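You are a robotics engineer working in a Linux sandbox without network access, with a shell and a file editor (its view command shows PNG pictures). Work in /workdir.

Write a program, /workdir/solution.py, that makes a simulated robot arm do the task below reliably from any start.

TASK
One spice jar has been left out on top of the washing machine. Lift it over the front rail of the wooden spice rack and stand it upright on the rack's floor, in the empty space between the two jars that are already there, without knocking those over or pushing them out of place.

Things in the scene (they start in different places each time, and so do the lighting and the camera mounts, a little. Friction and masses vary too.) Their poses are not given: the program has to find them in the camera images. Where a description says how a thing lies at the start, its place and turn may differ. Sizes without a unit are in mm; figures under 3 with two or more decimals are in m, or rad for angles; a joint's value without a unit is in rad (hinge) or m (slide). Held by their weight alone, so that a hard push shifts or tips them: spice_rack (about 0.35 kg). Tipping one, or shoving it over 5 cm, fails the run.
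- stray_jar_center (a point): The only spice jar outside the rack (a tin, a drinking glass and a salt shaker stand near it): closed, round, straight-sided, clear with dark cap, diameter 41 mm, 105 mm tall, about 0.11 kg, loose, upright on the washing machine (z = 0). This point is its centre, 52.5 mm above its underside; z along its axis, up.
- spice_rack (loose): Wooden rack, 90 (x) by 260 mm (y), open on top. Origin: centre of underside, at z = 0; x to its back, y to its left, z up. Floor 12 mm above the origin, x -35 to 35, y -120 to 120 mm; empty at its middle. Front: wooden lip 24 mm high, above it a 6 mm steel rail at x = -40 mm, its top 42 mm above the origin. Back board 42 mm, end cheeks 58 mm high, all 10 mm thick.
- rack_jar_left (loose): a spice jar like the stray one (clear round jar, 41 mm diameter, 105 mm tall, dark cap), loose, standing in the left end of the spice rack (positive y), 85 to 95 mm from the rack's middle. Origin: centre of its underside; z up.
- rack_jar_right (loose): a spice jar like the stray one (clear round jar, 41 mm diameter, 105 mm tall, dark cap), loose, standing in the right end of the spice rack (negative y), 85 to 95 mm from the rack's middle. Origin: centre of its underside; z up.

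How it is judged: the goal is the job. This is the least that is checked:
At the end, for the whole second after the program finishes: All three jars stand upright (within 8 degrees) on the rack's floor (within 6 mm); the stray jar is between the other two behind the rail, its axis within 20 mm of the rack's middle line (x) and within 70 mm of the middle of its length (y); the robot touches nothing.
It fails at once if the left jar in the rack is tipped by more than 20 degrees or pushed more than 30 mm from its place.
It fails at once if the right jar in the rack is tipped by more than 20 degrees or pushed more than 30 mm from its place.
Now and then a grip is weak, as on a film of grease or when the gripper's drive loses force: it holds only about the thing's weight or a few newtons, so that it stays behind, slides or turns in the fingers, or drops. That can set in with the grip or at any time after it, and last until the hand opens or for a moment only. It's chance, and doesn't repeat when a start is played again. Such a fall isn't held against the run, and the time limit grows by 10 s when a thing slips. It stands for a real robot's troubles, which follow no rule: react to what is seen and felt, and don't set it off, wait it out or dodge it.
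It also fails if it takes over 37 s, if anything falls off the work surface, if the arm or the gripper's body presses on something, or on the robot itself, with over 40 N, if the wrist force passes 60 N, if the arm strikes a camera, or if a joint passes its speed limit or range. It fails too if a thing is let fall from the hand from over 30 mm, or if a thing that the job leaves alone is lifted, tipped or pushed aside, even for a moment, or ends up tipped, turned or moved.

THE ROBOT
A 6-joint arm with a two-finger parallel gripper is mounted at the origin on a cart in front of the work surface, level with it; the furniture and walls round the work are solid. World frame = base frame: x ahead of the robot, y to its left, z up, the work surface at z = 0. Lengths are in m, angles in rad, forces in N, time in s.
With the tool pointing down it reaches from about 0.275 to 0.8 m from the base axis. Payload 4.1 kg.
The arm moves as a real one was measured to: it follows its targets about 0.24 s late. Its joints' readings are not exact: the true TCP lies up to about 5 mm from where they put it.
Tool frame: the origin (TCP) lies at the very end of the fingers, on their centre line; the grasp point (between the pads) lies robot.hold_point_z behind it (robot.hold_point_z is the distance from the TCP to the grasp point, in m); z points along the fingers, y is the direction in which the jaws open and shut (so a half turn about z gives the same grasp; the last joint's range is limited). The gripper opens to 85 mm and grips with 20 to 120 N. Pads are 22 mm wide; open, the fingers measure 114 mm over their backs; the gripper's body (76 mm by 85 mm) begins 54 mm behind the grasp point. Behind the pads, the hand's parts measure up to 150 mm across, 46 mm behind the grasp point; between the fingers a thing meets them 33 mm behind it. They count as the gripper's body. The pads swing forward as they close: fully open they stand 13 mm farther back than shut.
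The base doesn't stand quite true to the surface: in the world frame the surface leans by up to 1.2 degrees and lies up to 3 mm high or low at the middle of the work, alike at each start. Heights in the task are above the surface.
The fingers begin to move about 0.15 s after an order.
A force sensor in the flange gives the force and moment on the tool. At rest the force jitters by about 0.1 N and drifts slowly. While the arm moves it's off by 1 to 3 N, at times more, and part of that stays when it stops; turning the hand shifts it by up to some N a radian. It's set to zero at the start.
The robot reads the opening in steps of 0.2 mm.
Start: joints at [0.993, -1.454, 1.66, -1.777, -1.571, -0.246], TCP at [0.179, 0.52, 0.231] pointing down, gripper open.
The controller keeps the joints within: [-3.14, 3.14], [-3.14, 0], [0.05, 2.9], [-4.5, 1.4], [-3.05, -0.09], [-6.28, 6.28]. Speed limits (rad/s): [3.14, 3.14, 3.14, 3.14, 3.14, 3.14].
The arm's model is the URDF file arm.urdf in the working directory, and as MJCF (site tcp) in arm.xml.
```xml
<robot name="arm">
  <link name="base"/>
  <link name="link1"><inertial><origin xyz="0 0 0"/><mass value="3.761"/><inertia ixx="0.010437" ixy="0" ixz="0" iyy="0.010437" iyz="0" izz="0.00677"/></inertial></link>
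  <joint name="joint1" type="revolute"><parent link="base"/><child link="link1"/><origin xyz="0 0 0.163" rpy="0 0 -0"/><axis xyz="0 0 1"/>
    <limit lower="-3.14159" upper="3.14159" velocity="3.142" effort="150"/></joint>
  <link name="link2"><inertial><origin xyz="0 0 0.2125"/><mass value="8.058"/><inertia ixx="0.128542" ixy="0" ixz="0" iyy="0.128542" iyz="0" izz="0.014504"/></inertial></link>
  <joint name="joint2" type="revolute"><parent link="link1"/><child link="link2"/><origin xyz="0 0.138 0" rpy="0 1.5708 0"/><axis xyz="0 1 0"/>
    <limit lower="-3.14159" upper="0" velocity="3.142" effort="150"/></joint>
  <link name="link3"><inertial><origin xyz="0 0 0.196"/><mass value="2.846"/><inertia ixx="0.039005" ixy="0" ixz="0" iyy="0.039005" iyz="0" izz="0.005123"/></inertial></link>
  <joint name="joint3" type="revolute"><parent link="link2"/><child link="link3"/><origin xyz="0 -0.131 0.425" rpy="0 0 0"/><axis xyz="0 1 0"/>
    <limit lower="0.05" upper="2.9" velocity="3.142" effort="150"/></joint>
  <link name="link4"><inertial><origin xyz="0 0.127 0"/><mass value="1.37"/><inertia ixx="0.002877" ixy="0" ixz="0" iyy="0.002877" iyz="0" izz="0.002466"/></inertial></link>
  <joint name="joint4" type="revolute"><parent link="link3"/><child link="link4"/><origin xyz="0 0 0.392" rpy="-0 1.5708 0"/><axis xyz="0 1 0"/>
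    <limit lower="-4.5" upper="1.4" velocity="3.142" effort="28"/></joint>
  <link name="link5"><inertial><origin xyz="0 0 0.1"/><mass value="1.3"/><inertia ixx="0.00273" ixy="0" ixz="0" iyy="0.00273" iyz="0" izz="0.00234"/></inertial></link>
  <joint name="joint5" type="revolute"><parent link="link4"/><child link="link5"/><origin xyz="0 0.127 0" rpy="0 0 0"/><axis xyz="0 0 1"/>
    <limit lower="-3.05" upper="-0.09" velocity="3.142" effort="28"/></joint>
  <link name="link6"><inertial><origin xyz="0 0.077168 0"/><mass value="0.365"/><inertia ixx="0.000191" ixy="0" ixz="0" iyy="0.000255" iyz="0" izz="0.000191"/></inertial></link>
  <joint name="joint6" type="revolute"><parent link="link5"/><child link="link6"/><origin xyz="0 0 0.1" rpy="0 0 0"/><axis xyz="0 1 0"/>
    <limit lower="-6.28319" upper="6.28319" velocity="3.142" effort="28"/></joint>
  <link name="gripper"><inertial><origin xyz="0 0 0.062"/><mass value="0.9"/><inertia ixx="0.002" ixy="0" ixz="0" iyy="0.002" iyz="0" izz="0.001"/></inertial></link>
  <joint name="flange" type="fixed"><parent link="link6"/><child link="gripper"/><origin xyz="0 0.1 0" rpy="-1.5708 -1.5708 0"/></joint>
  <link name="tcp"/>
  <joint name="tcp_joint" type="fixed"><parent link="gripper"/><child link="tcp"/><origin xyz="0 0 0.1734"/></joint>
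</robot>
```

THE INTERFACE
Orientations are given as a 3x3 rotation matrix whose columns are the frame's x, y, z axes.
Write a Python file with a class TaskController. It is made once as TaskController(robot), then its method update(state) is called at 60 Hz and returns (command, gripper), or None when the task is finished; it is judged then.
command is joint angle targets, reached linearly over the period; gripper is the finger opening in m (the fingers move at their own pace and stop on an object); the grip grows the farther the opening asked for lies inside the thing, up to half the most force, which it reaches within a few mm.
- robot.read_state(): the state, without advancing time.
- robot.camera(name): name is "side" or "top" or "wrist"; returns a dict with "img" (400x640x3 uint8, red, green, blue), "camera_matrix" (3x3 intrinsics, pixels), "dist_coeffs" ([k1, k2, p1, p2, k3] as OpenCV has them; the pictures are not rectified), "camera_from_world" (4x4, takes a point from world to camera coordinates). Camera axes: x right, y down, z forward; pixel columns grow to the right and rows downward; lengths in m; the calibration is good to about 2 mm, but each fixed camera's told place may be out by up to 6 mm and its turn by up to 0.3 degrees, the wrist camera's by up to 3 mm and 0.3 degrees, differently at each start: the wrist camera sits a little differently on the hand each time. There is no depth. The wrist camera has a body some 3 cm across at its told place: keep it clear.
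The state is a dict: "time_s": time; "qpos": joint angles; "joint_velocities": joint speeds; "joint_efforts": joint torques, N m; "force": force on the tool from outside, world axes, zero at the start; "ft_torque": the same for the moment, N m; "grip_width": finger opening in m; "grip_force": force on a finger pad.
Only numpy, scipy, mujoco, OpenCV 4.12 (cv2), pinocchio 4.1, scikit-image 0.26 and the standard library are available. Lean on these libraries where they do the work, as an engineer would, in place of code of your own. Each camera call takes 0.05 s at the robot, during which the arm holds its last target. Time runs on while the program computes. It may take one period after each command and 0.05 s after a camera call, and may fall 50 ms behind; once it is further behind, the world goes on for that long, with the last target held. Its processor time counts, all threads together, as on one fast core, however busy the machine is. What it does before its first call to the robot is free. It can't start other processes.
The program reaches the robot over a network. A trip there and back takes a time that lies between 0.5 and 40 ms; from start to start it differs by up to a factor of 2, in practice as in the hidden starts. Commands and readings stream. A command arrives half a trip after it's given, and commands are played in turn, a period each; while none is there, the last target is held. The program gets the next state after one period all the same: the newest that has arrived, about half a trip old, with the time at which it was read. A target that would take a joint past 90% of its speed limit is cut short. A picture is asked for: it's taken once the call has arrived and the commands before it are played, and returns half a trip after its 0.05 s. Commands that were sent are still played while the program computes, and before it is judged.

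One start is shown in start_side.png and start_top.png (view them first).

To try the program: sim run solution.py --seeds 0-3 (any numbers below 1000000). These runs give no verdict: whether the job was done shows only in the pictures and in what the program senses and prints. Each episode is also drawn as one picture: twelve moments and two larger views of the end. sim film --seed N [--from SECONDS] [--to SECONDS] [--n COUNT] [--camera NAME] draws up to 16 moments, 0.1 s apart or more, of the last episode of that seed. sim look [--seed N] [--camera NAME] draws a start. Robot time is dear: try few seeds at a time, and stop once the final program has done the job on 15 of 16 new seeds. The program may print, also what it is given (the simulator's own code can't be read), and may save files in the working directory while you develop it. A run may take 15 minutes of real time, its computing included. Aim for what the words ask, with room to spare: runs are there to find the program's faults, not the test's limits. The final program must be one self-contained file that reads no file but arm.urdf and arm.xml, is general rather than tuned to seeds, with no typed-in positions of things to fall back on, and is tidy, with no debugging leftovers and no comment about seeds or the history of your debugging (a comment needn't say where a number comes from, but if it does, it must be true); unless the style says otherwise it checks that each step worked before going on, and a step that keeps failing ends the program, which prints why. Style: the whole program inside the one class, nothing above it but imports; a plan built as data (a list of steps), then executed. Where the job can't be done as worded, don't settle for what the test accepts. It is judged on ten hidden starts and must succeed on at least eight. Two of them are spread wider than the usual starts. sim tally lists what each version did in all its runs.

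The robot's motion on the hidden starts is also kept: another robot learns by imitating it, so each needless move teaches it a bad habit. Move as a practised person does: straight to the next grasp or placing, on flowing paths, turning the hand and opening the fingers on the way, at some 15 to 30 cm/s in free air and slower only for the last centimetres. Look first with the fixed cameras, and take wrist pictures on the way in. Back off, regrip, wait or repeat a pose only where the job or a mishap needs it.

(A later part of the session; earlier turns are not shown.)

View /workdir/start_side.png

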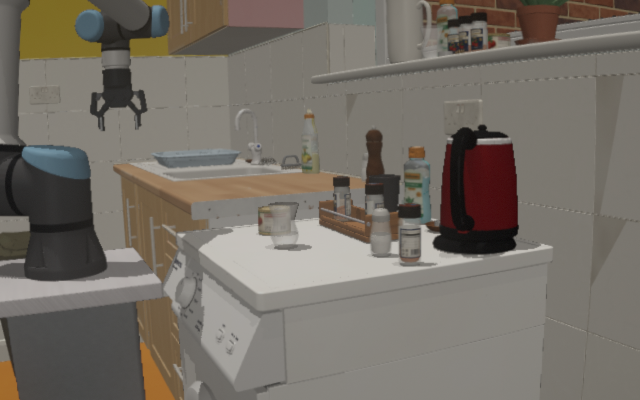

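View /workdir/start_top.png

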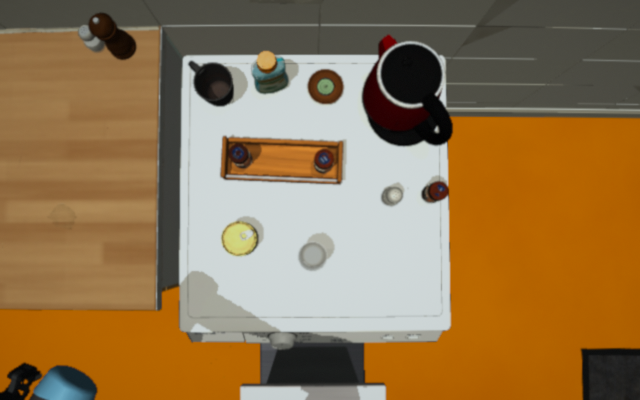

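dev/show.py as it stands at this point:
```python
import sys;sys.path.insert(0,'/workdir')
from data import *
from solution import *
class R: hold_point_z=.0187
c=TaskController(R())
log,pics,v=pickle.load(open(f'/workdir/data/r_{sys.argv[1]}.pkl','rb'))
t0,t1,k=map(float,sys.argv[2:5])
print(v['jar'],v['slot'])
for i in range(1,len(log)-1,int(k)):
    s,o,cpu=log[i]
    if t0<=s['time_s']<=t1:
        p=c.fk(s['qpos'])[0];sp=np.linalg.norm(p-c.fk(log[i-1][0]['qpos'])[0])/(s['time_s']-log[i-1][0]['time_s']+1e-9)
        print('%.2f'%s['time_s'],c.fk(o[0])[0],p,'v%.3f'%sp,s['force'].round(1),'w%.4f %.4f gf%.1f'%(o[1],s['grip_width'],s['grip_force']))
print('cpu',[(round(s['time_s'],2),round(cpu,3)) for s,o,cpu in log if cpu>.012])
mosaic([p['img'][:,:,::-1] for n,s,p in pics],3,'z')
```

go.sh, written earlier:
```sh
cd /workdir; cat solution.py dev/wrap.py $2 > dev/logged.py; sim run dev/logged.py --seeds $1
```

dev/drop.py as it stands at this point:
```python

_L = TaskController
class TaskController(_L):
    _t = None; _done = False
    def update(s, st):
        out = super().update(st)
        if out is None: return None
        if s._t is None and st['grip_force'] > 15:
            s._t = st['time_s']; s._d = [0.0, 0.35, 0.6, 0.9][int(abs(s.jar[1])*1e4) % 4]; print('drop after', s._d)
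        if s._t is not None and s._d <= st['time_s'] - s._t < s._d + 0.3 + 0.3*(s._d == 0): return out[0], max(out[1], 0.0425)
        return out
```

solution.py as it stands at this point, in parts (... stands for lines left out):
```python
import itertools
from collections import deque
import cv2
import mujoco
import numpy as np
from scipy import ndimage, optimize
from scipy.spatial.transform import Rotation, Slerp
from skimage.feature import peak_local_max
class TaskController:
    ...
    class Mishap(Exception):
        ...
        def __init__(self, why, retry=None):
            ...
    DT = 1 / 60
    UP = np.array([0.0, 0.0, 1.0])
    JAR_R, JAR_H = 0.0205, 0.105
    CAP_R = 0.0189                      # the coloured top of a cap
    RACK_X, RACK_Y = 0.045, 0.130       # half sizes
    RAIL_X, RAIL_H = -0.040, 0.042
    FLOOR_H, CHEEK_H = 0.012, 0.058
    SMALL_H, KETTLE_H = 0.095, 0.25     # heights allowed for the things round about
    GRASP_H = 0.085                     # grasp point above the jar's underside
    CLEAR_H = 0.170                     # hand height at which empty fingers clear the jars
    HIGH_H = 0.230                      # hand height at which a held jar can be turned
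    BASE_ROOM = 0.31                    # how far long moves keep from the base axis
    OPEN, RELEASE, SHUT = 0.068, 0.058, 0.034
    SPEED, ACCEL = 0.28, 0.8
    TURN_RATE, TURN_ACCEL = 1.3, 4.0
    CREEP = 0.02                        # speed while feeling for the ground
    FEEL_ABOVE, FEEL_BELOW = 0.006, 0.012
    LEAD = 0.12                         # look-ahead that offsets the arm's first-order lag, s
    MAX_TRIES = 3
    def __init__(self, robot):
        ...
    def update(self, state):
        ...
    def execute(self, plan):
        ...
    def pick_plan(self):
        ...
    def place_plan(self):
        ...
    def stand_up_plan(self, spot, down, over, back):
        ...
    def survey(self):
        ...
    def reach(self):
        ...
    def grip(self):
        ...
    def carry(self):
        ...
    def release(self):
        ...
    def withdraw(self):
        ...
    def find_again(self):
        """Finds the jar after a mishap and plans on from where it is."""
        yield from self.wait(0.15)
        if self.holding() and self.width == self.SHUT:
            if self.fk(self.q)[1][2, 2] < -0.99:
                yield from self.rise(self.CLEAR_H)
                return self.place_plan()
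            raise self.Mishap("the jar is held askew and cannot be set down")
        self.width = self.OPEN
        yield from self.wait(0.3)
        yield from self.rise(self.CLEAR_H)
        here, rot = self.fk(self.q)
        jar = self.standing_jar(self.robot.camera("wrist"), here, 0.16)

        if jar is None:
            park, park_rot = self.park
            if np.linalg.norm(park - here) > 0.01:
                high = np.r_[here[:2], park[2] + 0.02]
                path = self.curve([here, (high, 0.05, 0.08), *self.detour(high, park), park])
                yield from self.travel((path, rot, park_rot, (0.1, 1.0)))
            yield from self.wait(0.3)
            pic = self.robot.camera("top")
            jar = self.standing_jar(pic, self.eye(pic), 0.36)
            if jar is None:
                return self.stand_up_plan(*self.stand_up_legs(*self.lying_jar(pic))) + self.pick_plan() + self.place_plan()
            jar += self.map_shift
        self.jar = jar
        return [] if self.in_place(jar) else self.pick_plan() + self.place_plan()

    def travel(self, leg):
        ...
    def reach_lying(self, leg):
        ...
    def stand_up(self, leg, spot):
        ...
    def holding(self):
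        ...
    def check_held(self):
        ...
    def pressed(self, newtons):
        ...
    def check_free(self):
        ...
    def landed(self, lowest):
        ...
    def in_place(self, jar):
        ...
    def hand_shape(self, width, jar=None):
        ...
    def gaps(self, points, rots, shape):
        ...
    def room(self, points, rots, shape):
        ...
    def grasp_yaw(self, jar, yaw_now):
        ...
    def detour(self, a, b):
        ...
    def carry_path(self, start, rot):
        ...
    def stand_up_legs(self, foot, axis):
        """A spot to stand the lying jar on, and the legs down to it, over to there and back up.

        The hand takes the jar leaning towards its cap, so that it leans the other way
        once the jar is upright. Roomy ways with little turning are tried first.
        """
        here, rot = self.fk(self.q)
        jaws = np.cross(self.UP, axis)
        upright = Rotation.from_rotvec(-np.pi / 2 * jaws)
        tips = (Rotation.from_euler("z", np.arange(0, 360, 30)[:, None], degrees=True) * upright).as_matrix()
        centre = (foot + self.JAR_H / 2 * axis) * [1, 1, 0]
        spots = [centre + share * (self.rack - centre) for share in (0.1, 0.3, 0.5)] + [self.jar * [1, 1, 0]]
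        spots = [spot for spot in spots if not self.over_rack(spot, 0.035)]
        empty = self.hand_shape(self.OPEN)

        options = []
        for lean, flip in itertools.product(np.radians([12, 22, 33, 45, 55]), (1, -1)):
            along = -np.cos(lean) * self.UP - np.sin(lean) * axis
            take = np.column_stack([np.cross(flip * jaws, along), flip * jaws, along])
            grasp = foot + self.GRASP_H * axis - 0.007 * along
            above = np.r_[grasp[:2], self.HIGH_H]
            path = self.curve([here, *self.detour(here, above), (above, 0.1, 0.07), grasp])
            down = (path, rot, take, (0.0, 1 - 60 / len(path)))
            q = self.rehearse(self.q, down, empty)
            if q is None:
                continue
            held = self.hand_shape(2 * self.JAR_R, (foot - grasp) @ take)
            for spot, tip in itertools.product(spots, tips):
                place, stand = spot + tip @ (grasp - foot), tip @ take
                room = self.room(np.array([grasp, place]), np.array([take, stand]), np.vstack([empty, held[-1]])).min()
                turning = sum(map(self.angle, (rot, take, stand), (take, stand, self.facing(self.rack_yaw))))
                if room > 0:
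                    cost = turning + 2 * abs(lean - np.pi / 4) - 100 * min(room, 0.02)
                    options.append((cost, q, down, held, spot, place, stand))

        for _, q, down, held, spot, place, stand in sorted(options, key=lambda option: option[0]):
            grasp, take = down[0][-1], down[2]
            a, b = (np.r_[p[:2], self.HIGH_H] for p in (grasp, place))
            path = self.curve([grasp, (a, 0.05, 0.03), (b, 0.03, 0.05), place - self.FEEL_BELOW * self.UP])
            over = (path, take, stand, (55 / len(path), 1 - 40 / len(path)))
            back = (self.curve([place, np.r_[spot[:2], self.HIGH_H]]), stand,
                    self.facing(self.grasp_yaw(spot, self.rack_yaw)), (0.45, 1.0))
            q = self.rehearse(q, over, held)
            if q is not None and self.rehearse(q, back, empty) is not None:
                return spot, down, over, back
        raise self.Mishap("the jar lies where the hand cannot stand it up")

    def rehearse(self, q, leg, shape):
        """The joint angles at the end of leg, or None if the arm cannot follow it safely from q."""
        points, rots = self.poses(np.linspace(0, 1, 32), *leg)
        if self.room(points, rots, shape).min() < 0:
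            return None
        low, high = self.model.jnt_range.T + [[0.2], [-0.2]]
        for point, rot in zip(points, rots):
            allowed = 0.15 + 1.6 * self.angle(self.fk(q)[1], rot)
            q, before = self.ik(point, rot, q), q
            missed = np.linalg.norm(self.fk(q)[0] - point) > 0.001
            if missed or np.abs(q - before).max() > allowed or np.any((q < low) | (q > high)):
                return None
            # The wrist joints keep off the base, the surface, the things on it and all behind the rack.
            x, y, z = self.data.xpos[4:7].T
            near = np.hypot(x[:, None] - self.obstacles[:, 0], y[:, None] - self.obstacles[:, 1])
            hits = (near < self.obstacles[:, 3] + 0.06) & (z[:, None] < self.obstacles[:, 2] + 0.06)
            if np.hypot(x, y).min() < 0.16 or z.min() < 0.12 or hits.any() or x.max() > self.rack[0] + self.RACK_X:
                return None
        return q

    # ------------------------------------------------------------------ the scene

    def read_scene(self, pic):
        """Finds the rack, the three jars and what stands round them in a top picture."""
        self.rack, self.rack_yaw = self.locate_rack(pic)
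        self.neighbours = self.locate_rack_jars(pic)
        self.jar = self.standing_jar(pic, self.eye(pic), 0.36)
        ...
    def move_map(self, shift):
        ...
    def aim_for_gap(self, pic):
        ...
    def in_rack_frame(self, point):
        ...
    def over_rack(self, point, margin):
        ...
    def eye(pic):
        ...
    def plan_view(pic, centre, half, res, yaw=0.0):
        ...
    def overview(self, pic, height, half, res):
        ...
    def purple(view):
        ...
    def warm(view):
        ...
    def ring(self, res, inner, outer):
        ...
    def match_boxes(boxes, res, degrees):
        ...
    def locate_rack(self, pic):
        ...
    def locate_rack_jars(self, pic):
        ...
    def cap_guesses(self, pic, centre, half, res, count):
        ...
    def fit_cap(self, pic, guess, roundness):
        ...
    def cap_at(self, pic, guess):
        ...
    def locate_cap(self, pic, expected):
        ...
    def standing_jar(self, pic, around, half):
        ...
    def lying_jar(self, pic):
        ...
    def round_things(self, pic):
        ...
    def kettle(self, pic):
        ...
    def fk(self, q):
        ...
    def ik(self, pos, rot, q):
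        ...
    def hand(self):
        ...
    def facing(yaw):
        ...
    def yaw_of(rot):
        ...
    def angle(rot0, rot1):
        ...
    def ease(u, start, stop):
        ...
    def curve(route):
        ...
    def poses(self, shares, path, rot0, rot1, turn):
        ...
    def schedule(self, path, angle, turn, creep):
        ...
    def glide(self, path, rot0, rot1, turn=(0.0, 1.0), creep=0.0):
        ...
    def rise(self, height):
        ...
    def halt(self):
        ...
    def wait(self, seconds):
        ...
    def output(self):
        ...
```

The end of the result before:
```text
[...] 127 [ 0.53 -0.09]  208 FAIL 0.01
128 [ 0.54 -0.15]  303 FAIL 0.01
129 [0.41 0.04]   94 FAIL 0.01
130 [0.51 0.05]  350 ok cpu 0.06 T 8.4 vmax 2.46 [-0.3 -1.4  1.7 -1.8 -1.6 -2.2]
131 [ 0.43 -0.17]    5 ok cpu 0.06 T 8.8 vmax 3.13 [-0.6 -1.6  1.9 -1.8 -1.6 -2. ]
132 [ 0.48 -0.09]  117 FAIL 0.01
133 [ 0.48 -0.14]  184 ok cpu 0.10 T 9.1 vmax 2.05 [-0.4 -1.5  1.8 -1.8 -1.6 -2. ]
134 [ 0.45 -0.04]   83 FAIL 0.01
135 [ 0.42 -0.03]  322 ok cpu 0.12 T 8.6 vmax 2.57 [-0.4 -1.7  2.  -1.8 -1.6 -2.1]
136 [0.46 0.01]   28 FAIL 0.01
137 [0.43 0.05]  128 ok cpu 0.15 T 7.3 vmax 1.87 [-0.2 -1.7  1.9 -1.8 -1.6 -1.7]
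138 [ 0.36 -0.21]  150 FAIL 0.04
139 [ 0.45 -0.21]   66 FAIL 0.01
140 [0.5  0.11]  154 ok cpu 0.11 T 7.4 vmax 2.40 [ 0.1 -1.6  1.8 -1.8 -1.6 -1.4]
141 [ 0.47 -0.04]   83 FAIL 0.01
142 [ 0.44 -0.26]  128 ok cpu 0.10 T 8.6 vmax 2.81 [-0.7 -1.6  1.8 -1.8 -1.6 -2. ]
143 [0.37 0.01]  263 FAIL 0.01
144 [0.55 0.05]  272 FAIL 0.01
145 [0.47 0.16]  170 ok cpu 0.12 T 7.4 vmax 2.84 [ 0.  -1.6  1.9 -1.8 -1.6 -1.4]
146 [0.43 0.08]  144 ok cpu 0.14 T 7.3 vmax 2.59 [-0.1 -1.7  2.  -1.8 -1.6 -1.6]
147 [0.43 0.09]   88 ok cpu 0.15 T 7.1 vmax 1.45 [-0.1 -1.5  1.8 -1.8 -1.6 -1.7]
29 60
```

```bash
cd /workdir; sed -i 's/\[0.0, 0.35, 0.6, 0.9\]/[0.3, 0.35, 0.4, 0.5]/' dev/drop.py; bash dev/go.sh 1,3,7,109,143,159 dev/drop.py
```

```text
seed 1: ran (23.78 s, 0.6 s of it while the program computed)
  peaks (forces smoothed over 0.04 s; joint_speed as a share of its limit): {'wrist_N': 24.36, 'joint_speed': 0.48}
  printed:
    drop after 0.4
    4.2 s, carry: the jar slipped out of the fingers
    Done: the jar stands in the rack.
    log 0.499_0.159
seed 3: ran (24.61 s, 0.5 s of it while the program computed)
  peaks (forces smoothed over 0.04 s; joint_speed as a share of its limit): {'wrist_N': 17.65, 'joint_speed': 0.41}
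  printed:
    drop after 0.35
    4.6 s, carry: the jar slipped out of the fingers
    Done: the jar stands in the rack.
    log 0.509_0.029
seed 7: ran (17.48 s, 0.06 s of it while the program computed)
  peaks (forces smoothed over 0.04 s; joint_speed as a share of its limit): {'wrist_N': 21.92, 'joint_speed': 0.28}
  printed:
    drop after 0.3
    4.8 s, carry: the jar slipped out of the fingers
    Done: the jar stands in the rack.
    log 0.491_-0.092
seed 109: ran (23.94 s, 0.48 s of it while the program computed)
  peaks (forces smoothed over 0.04 s; joint_speed as a share of its limit): {'wrist_N': 24.26, 'joint_speed': 0.44}
  printed:
    drop after 0.35
    4.1 s, carry: the jar slipped out of the fingers
    Done: the jar stands in the rack.
    log 0.415_0.110
seed 143: ran (11.92 s, 1.38 s of it while the program computed)
  peaks (forces smoothed over 0.04 s; joint_speed as a share of its limit): {'wrist_N': 9.15, 'joint_speed': 0.33}
  printed:
    drop after 0.4
    4.1 s, carry: the jar slipped out of the fingers
    7.5 s, find_again: the jar lies where the hand cannot stand it up
    8.8 s, find_again: the jar lies where the hand cannot stand it up
    10.0 s, find_again: the jar lies where the hand cannot stand it up
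    Giving up: step 'find_again' failed 3 times.
    log 0.405_0.150
seed 159: ran (23.42 s, 0.62 s of it while the program computed)
  peaks (forces smoothed over 0.04 s; joint_speed as a share of its limit): {'wrist_N': 25.08, 'joint_speed': 0.69}
  printed:
    drop after 0.4
    4.2 s, carry: the jar slipped out of the fingers
    Done: the jar stands in the rack.
    log 0.488_0.142
seed 1 drawn, picture: /workdir/pics/film_53_1.png
seed 3 drawn, picture: /workdir/pics/film_53_3.png
seed 7 drawn, picture: /workdir/pics/film_53_7.png
seed 109 drawn, picture: /workdir/pics/film_53_109.png
seed 143 drawn, picture: /workdir/pics/film_53_143.png
seed 159 drawn, picture: /workdir/pics/film_53_159.png
6 run
```

```bash
cd /workdir; sim film --seed 1 --from 8.5 --to 19 --n 16; sim tally | tail -3; for k in 0.405_0.150 0.491_-0.092; do cp data/r_$k.pkl data/lie_$k.pkl; done; python3 dev/show.py 0.491_-0.092 4.3 6.2 6
```

View /workdir/pics/film_53_143.png

View /workdir/pics/film_53_159.png

View /workdir/pics/z.png

```text
picture: /workdir/pics/part_1_1.png
version 6, dev/logged.py: 4 runs, on seeds 0-1,5,9; peak wrist force 21 N, highest fall 730 mm, largest shift of a thing to be left alone 1 mm
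version 7, dev/logged.py: 6 runs, on seeds 1,3,7,109,143,159; peak wrist force 25 N, highest fall 42 mm, largest shift of a thing to be left alone 0 mm
The program as it stands hasn't run.
[ 0.4907 -0.0879  0.    ] [0.5524 0.1417 0.012 ]
4.37 [ 0.4877 -0.0896  0.144 ] [ 0.4885 -0.0899  0.0945] v0.106 [ 0.6  0.4 -2.4] w0.0340 0.0395 gf60.4
4.47 [ 0.4835 -0.082   0.1646] [ 0.4885 -0.09    0.1097] v0.184 [ 0.4  0.5 -3.1] w0.0340 0.0395 gf60.4
4.57 [ 0.4762 -0.069   0.1719] [ 0.4881 -0.0889  0.1306] v0.214 [-0.1  0.1  0.7] w0.0340 0.0424 gf0.0
4.67 [ 0.4652 -0.05    0.1748] [ 0.4852 -0.0835  0.149 ] v0.181 [-0.2 -1.   0.1] w0.0340 0.0424 gf0.0
4.77 [ 0.4493 -0.0231  0.1709] [ 0.4791 -0.073   0.1615] v0.178 [-0.3  0.3  0.4] w0.0340 0.0424 gf0.0
4.87 [ 0.4546 -0.0284  0.17  ] [ 0.4698 -0.0565  0.1682] v0.223 [-0.2 -0.7  0.2] w0.0340 0.0345 gf0.0
4.97 [ 0.4546 -0.0284  0.17  ] [ 0.4596 -0.0379  0.1698] v0.145 [-1.3  1.9  0.5] w0.0340 0.0340 gf0.0
5.07 [ 0.4546 -0.0284  0.17  ] [ 0.4563 -0.0316  0.1702] v0.039 [-0.8  0.3 -0.1] w0.0680 0.0340 gf0.0
5.17 [ 0.4546 -0.0284  0.17  ] [ 0.4552 -0.0296  0.1701] v0.015 [-0.3  0.1 -0.1] w0.0680 0.0345 gf0.0
5.27 [ 0.4546 -0.0284  0.17  ] [ 0.4548 -0.0289  0.1701] v0.005 [-0.2 -0.1  0.4] w0.0680 0.0485 gf0.0
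5.42 [ 0.4546 -0.0284  0.1726] [ 0.4547 -0.0285  0.17  ] v0.001 [-0.5  0.2 -0.2] w0.0680 0.0679 gf0.0
5.53 [ 0.4545 -0.0284  0.186 ] [ 0.4546 -0.0285  0.1704] v0.009 [-0.2  0.3 -0.4] w0.0680 0.0680 gf0.0
5.62 [ 0.4541 -0.0282  0.2094] [ 0.4545 -0.0284  0.1737] v0.057 [ 0.  -0.1 -1.3] w0.0680 0.0680 gf0.0
5.72 [ 0.4535 -0.028   0.2383] [ 0.4545 -0.0284  0.1838] v0.134 [-1.   0.7 -1.4] w0.0680 0.0680 gf0.0
5.83 [ 0.4513 -0.0231  0.2549] [ 0.4546 -0.0285  0.2015] v0.206 [-1.7 -0.1 -0.5] w0.0680 0.0680 gf0.0
5.92 [ 0.4443 -0.009   0.2644] [ 0.4546 -0.0279  0.2228] v0.207 [-0.1 -0.6 -0.6] w0.0680 0.0680 gf0.0
6.03 [0.4329 0.013  0.2705] [ 0.4522 -0.0232  0.2407] v0.178 [ 0.4 -0.5  0.2] w0.0680 0.0680 gf0.0
6.12 [0.4177 0.042  0.271 ] [ 0.4467 -0.0123  0.2541] v0.192 [ 0.1 -0.7 -0.5] w0.0680 0.0680 gf0.0
cpu [(0.1, 0.108), (4.03, 0.014), (5.3, 0.015), (8.69, 0.021), (12.47, 0.016)]
```

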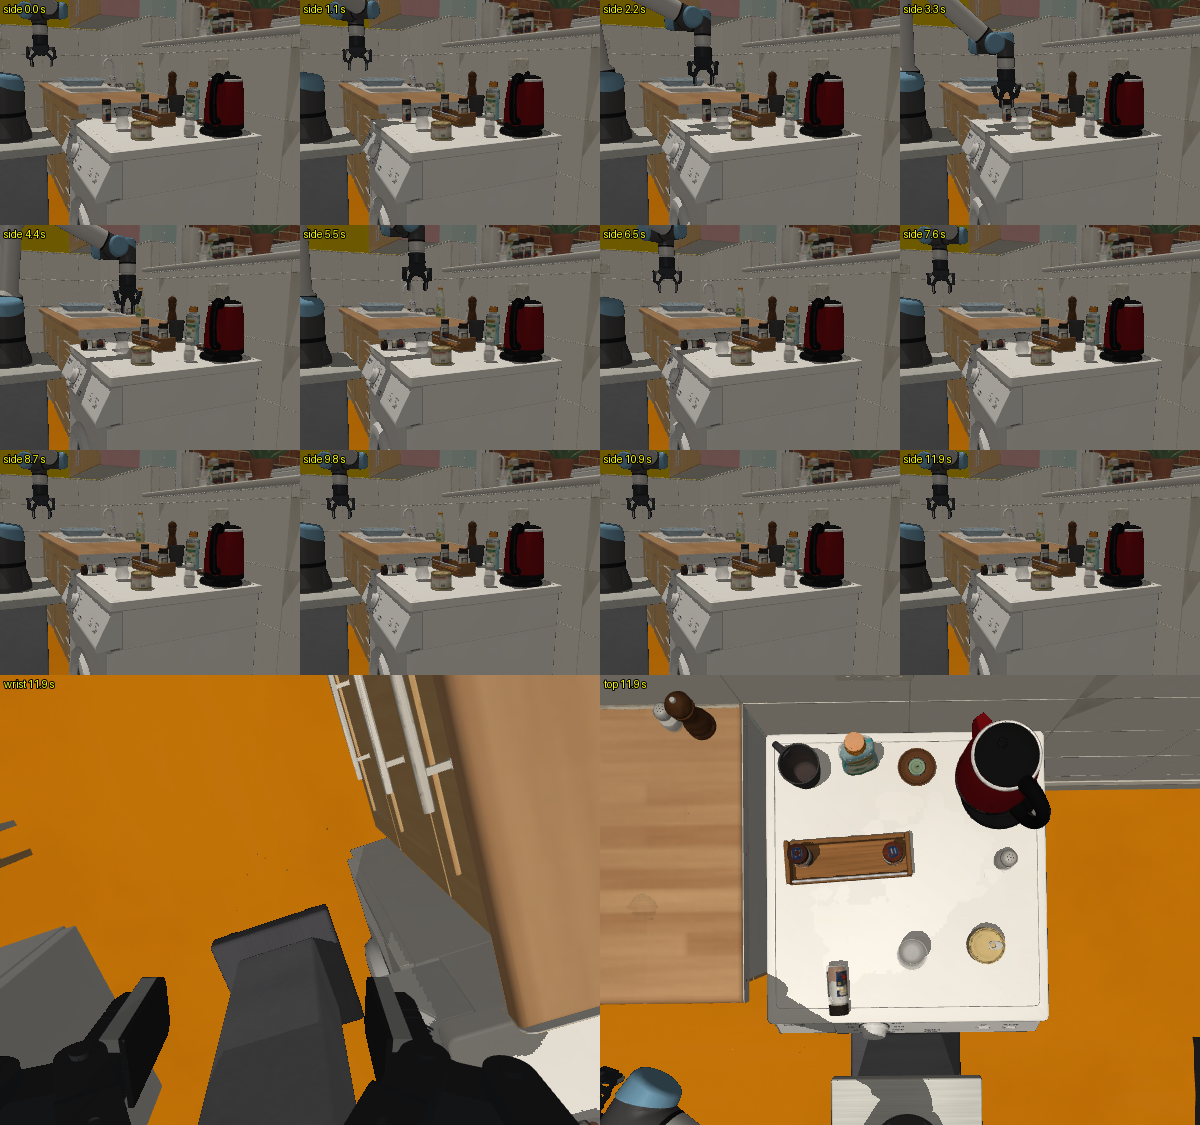

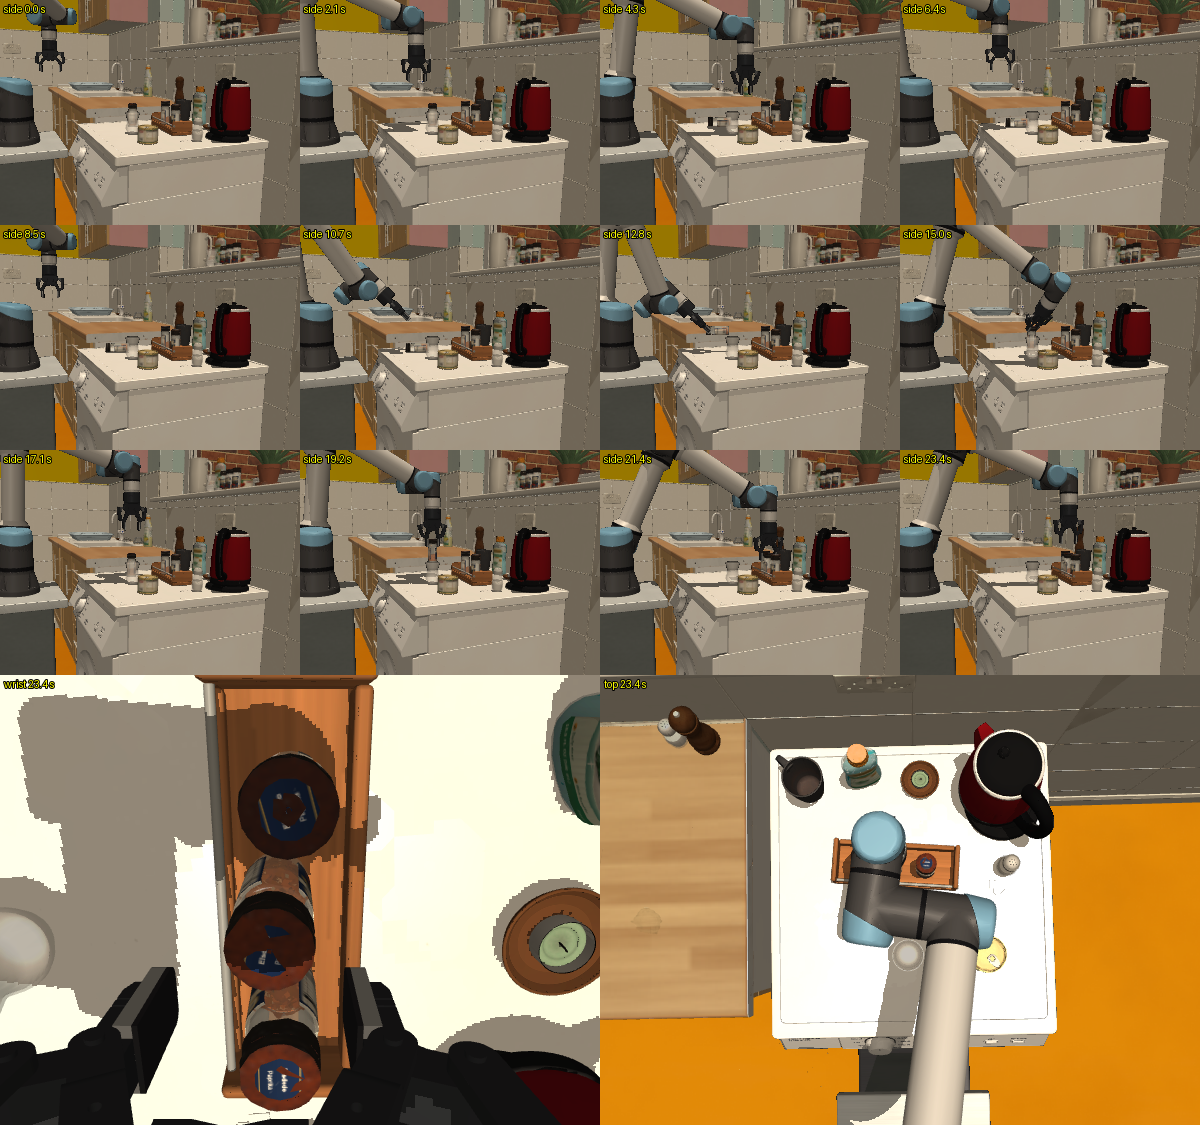

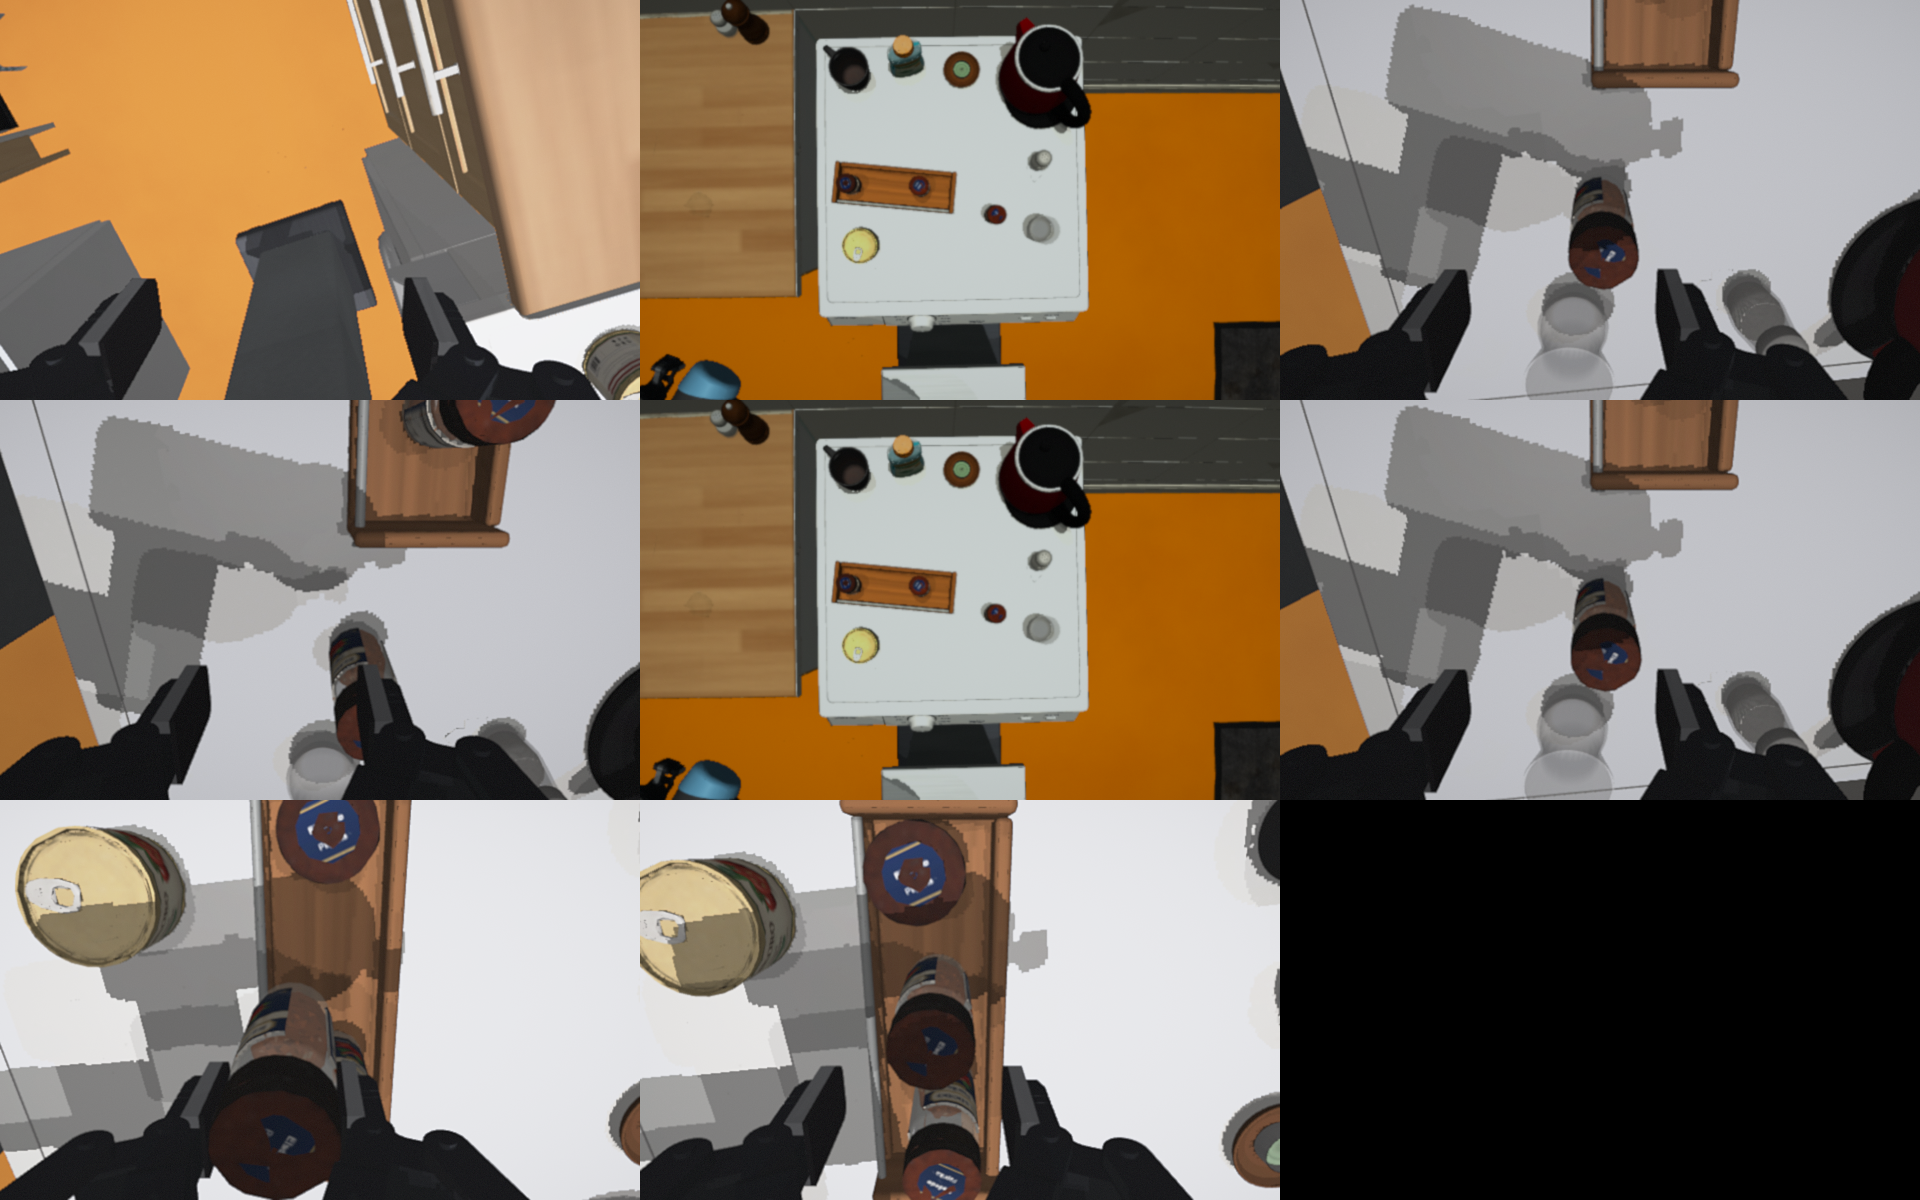

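```bash
cd /workdir; python3 - <<'E'
s=open('solution.py').read()
s=s.replace('''        for lean, flip in itertools.product(np.radians([12, 22, 33, 45, 55]), (1, -1)):
''','''        holds = [(0.1, 0.075), (0.2, 0.065), (0.2, 0.085), (0.4, 0.07), (0.4, 0.085), (0.6, 0.085), (0.8, 0.085)]
        for (lean, height), flip in itertools.product(holds, (1, -1)):
''').replace("grasp = foot + self.GRASP_H * axis - 0.007 * along","grasp = foot + height * axis - 0.007 * along")
s=s.replace("(0.8, 0.085)]","(0.8, 0.085)]").replace('''        options = []
        holds = [''','''        # Ways to hold the jar: the hand's lean from the vertical, and how far up the jar.
        holds = [''').replace('''(0.8, 0.085)]
''','''(0.8, 0.085)]
        options = []
''')
a=s.index("            # The wrist joints keep off");b=s.index("    # ------------------------------------------------------------------ the scene")
s=s[:a]+'''            if not self.arm_is_clear(point + shape[:, :3] @ rot.T, shape[:, 3]):
                return None
        return q

    def arm_is_clear(self, centres, radii):
        """Whether, as last posed by fk, the forearm misses the hand's spheres and the wrist is free.

        The wrist has to keep off the base, the surface, the things on it and all behind the rack.
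        """
        forearm = np.linspace(self.data.xpos[3], self.data.xpos[4], 12)
        if np.any(np.linalg.norm(forearm[:, None] - centres, axis=2) < radii + 0.06):
            return False
        x, y, z = self.data.xpos[4:7].T
        near = np.hypot(x[:, None] - self.obstacles[:, 0], y[:, None] - self.obstacles[:, 1])
        if np.any((near < self.obstacles[:, 3] + 0.06) & (z[:, None] < self.obstacles[:, 2] + 0.06)):
            return False
        return np.hypot(x, y).min() > 0.15 and z.min() > 0.1 and x.max() < self.rack[0] + self.RACK_X

'''+s[b:]
s=s.replace('''                return self.stand_up_plan(*self.stand_up_legs(*self.lying_jar(pic))) + self.pick_plan() + self.place_plan()
''','''                legs = self.stand_up_legs(*self.lying_jar(pic))
                return self.stand_up_plan(*legs) + self.pick_plan() + self.place_plan()
''')
open('solution.py','w').write(s)
E
python3 dev/t_lie.py | cut -c1-100 | grep -v FAIL
cat > dev/slid.py <<'E'

_L = TaskController
class TaskController(_L):
    def reach(s):
        d = [0.012, 0.026][int(abs(s.jar[1])*1e4) % 2]; print('high by', d)
        s.GRASP_H = 0.085 + d
        yield from super().reach()
        s.GRASP_H = 0.085
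    def aim_for_gap(s, p):
        r = super().aim_for_gap(p); print('nudge', r.round(4)); return r
E
```

```text
data/lie_0.384_-0.216.pkl None
the jar is not to be seen 0.8091317415237427
data/lie_0.442_-0.225.pkl None
(array([ 0.3798, -0.2022,  0.0205]), array([-0.9781,  0.2079,  0.    ])) 2.370096206665039 0.3442978
[ 0.3569 -0.1701  0.    ] 0.46192407608032227
data/lie_0.491_-0.092.pkl [ 0.4924 -0.0919  0.    ]
the jar is not to be seen 0.6751329302787781
data/lie_0.405_0.150.pkl None
(array([0.3918, 0.1505, 0.0205]), array([-0.9945, -0.1045,  0.    ])) 2.220646619796753 0.3448173999
[0.3672 0.1422 0.    ] 0.487262487411499
data/lie_0.499_0.159.pkl None
(array([0.4712, 0.1698, 0.0205]), array([-0.9659,  0.2588,  0.    ])) 2.3344829082489014 0.332640647
[0.4423 0.1776 0.    ] 0.5399036407470703
0 [ 0.43 -0.17]    1 ok cpu 0.08 T 8.9 vmax 3.25 [-0.6 -1.6  1.9 -1.8 -1.6 -2. ]
2 [0.59 0.18]  129 ok cpu 0.18 T 7.3 vmax 1.72 [ 0.1 -1.4  1.6 -1.8 -1.6 -1.3]
3 [0.53 0.12]  224 ok cpu 0.06 T 7.6 vmax 1.95 [-0.  -1.4  1.7 -1.8 -1.6 -1.9]
4 [0.54 0.2 ]  209 ok cpu 0.19 T 7.2 vmax 2.92 [ 0.1 -1.4  1.6 -1.8 -1.6 -1.3]
5 [ 0.41 -0.09]  339 ok cpu 0.20 T 8.6 vmax 2.57 [-0.5 -1.7  2.  -1.8 -1.6 -2. ]
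6 [0.52 0.18]  358 ok cpu 0.16 T 8.0 vmax 2.06 [ 0.1 -1.4  1.7 -1.8 -1.6 -1.5]
7 [ 0.44 -0.07]  263 ok cpu 0.22 T 9.6 vmax 3.16 [-0.4 -1.7  1.9 -1.8 -1.6 -1.9]
8 [0.46 0.02]  211 ok cpu 0.20 T 9.5 vmax 1.67 [-0.3 -1.7  2.  -1.8 -1.6 -2. ]
10 [ 0.43 -0.2 ]   15 ok cpu 0.08 T 8.9 vmax 2.63 [-0.7 -1.6  1.9 -1.8 -1.6 -2.1]
11 [0.44 0.03]  142 ok cpu 0.19 T 7.9 vmax 2.22 [-0.2 -1.7  1.9 -1.8 -1.6 -1.6]
101 [0.46 0.05]  352 ok cpu 0.10 T 8.3 vmax 2.49 [-0.  -1.8  2.  -1.8 -1.6 -1.6]
105 [ 0.47 -0.11]  242 ok cpu 0.15 T 8.1 vmax 1.76 [-0.4 -1.5  1.7 -1.8 -1.6 -2. ]
107 [ 0.47 -0.19]  293 ok cpu 0.16 T 8.6 vmax 1.95 [-0.4 -1.4  1.7 -1.8 -1.6 -2.9]
109 [0.52 0.07]  358 ok cpu 0.19 T 8.2 vmax 2.17 [-0.1 -1.5  1.7 -1.8 -1.6 -1.6]
110 [ 0.47 -0.15]  288 ok cpu 0.21 T 9.6 vmax 2.24 [-0.5 -1.6  1.8 -1.8 -1.6 -2.1]
111 [ 0.52 -0.01]  130 ok cpu 0.19 T 7.9 vmax 2.06 [-0.2 -1.6  1.9 -1.8 -1.6 -1.9]
112 [ 0.5  -0.21]  146 ok cpu 0.19 T 8.5 vmax 2.91 [-0.7 -1.4  1.7 -1.8 -1.6 -1.8]
115 [ 0.48 -0.  ]  250 ok cpu 0.19 T 8.2 vmax 1.94 [-0.3 -1.6  1.8 -1.8 -1.6 -2. ]
116 [0.44 0.11]  284 ok cpu 0.21 T 8.0 vmax 2.42 [-0.1 -1.6  1.9 -1.8 -1.6 -1.8]
117 [ 0.34 -0.11]    4 ok cpu 0.09 T 8.6 vmax 2.29 [-1.  -1.7  2.  -1.8 -1.6 -2.5]
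118 [ 0.45 -0.2 ]  142 ok cpu 0.19 T 8.4 vmax 2.89 [-0.6 -1.6  1.8 -1.8 -1.6 -2.1]
120 [ 0.42 -0.19]  127 ok cpu 0.14 T 8.6 vmax 2.30 [-0.8 -1.7  2.  -1.8 -1.6 -2.5]
124 [ 0.54 -0.04]  329 ok cpu 0.09 T 8.9 vmax 4.17 [-0.6 -1.7  2.  -1.8 -1.6 -2.2]
125 [ 0.43 -0.23]   69 ok cpu 0.12 T 8.8 vmax 1.54 [-0.7 -1.6  1.8 -1.8 -1.6 -2.1]
126 [0.49 0.07]  143 ok cpu 0.16 T 8.4 vmax 2.22 [-0.1 -1.5  1.8 -1.8 -1.6 -1.9]
129 [0.41 0.04]   94 ok cpu 0.10 T 8.0 vmax 1.63 [-0.2 -1.8  2.  -1.8 -1.6 -1.9]
130 [0.51 0.05]  350 ok cpu 0.16 T 8.4 vmax 2.41 [-0.3 -1.4  1.7 -1.8 -1.6 -2.2]
131 [ 0.43 -0.17]    5 ok cpu 0.13 T 8.8 vmax 3.18 [-0.6 -1.6  1.9 -1.8 -1.6 -2. ]
132 [ 0.48 -0.09]  117 ok cpu 0.08 T 8.5 vmax 2.10 [-0.8 -1.5  1.8 -1.8 -1.6 -2.5]
133 [ 0.48 -0.14]  184 ok cpu 0.17 T 9.1 vmax 2.01 [-0.4 -1.5  1.8 -1.8 -1.6 -2. ]
135 [ 0.42 -0.03]  322 ok cpu 0.29 T 8.6 vmax 2.53 [-0.4 -1.7  2.  -1.8 -1.6 -2.1]
137 [0.43 0.05]  128 ok cpu 0.21 T 7.3 vmax 1.89 [-0.2 -1.7  1.9 -1.8 -1.6 -1.7]
138 [ 0.36 -0.21]  150 ok cpu 0.12 T 8.7 vmax 2.29 [-0.7 -1.8  2.  -1.8 -1.6 -2.5]
140 [0.5  0.11]  154 ok cpu 0.17 T 7.4 vmax 2.44 [ 0.1 -1.6  1.8 -1.8 -1.6 -1.4]
141 [ 0.47 -0.04]   83 ok cpu 0.07 T 8.2 vmax 1.62 [-0.3 -1.6  1.9 -1.8 -1.6 -1.9]
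142 [ 0.44 -0.26]  128 ok cpu 0.19 T 8.6 vmax 2.85 [-0.7 -1.6  1.8 -1.8 -1.6 -2. ]
145 [0.47 0.16]  170 ok cpu 0.17 T 7.3 vmax 2.88 [ 0.  -1.6  1.9 -1.8 -1.6 -1.4]
146 [0.43 0.08]  144 ok cpu 0.19 T 7.3 vmax 2.63 [-0.1 -1.7  2.  -1.8 -1.6 -1.6]
147 [0.43 0.09]   88 ok cpu 0.19 T 7.1 vmax 1.47 [-0.1 -1.5  1.8 -1.8 -1.6 -1.7]
39 60
```

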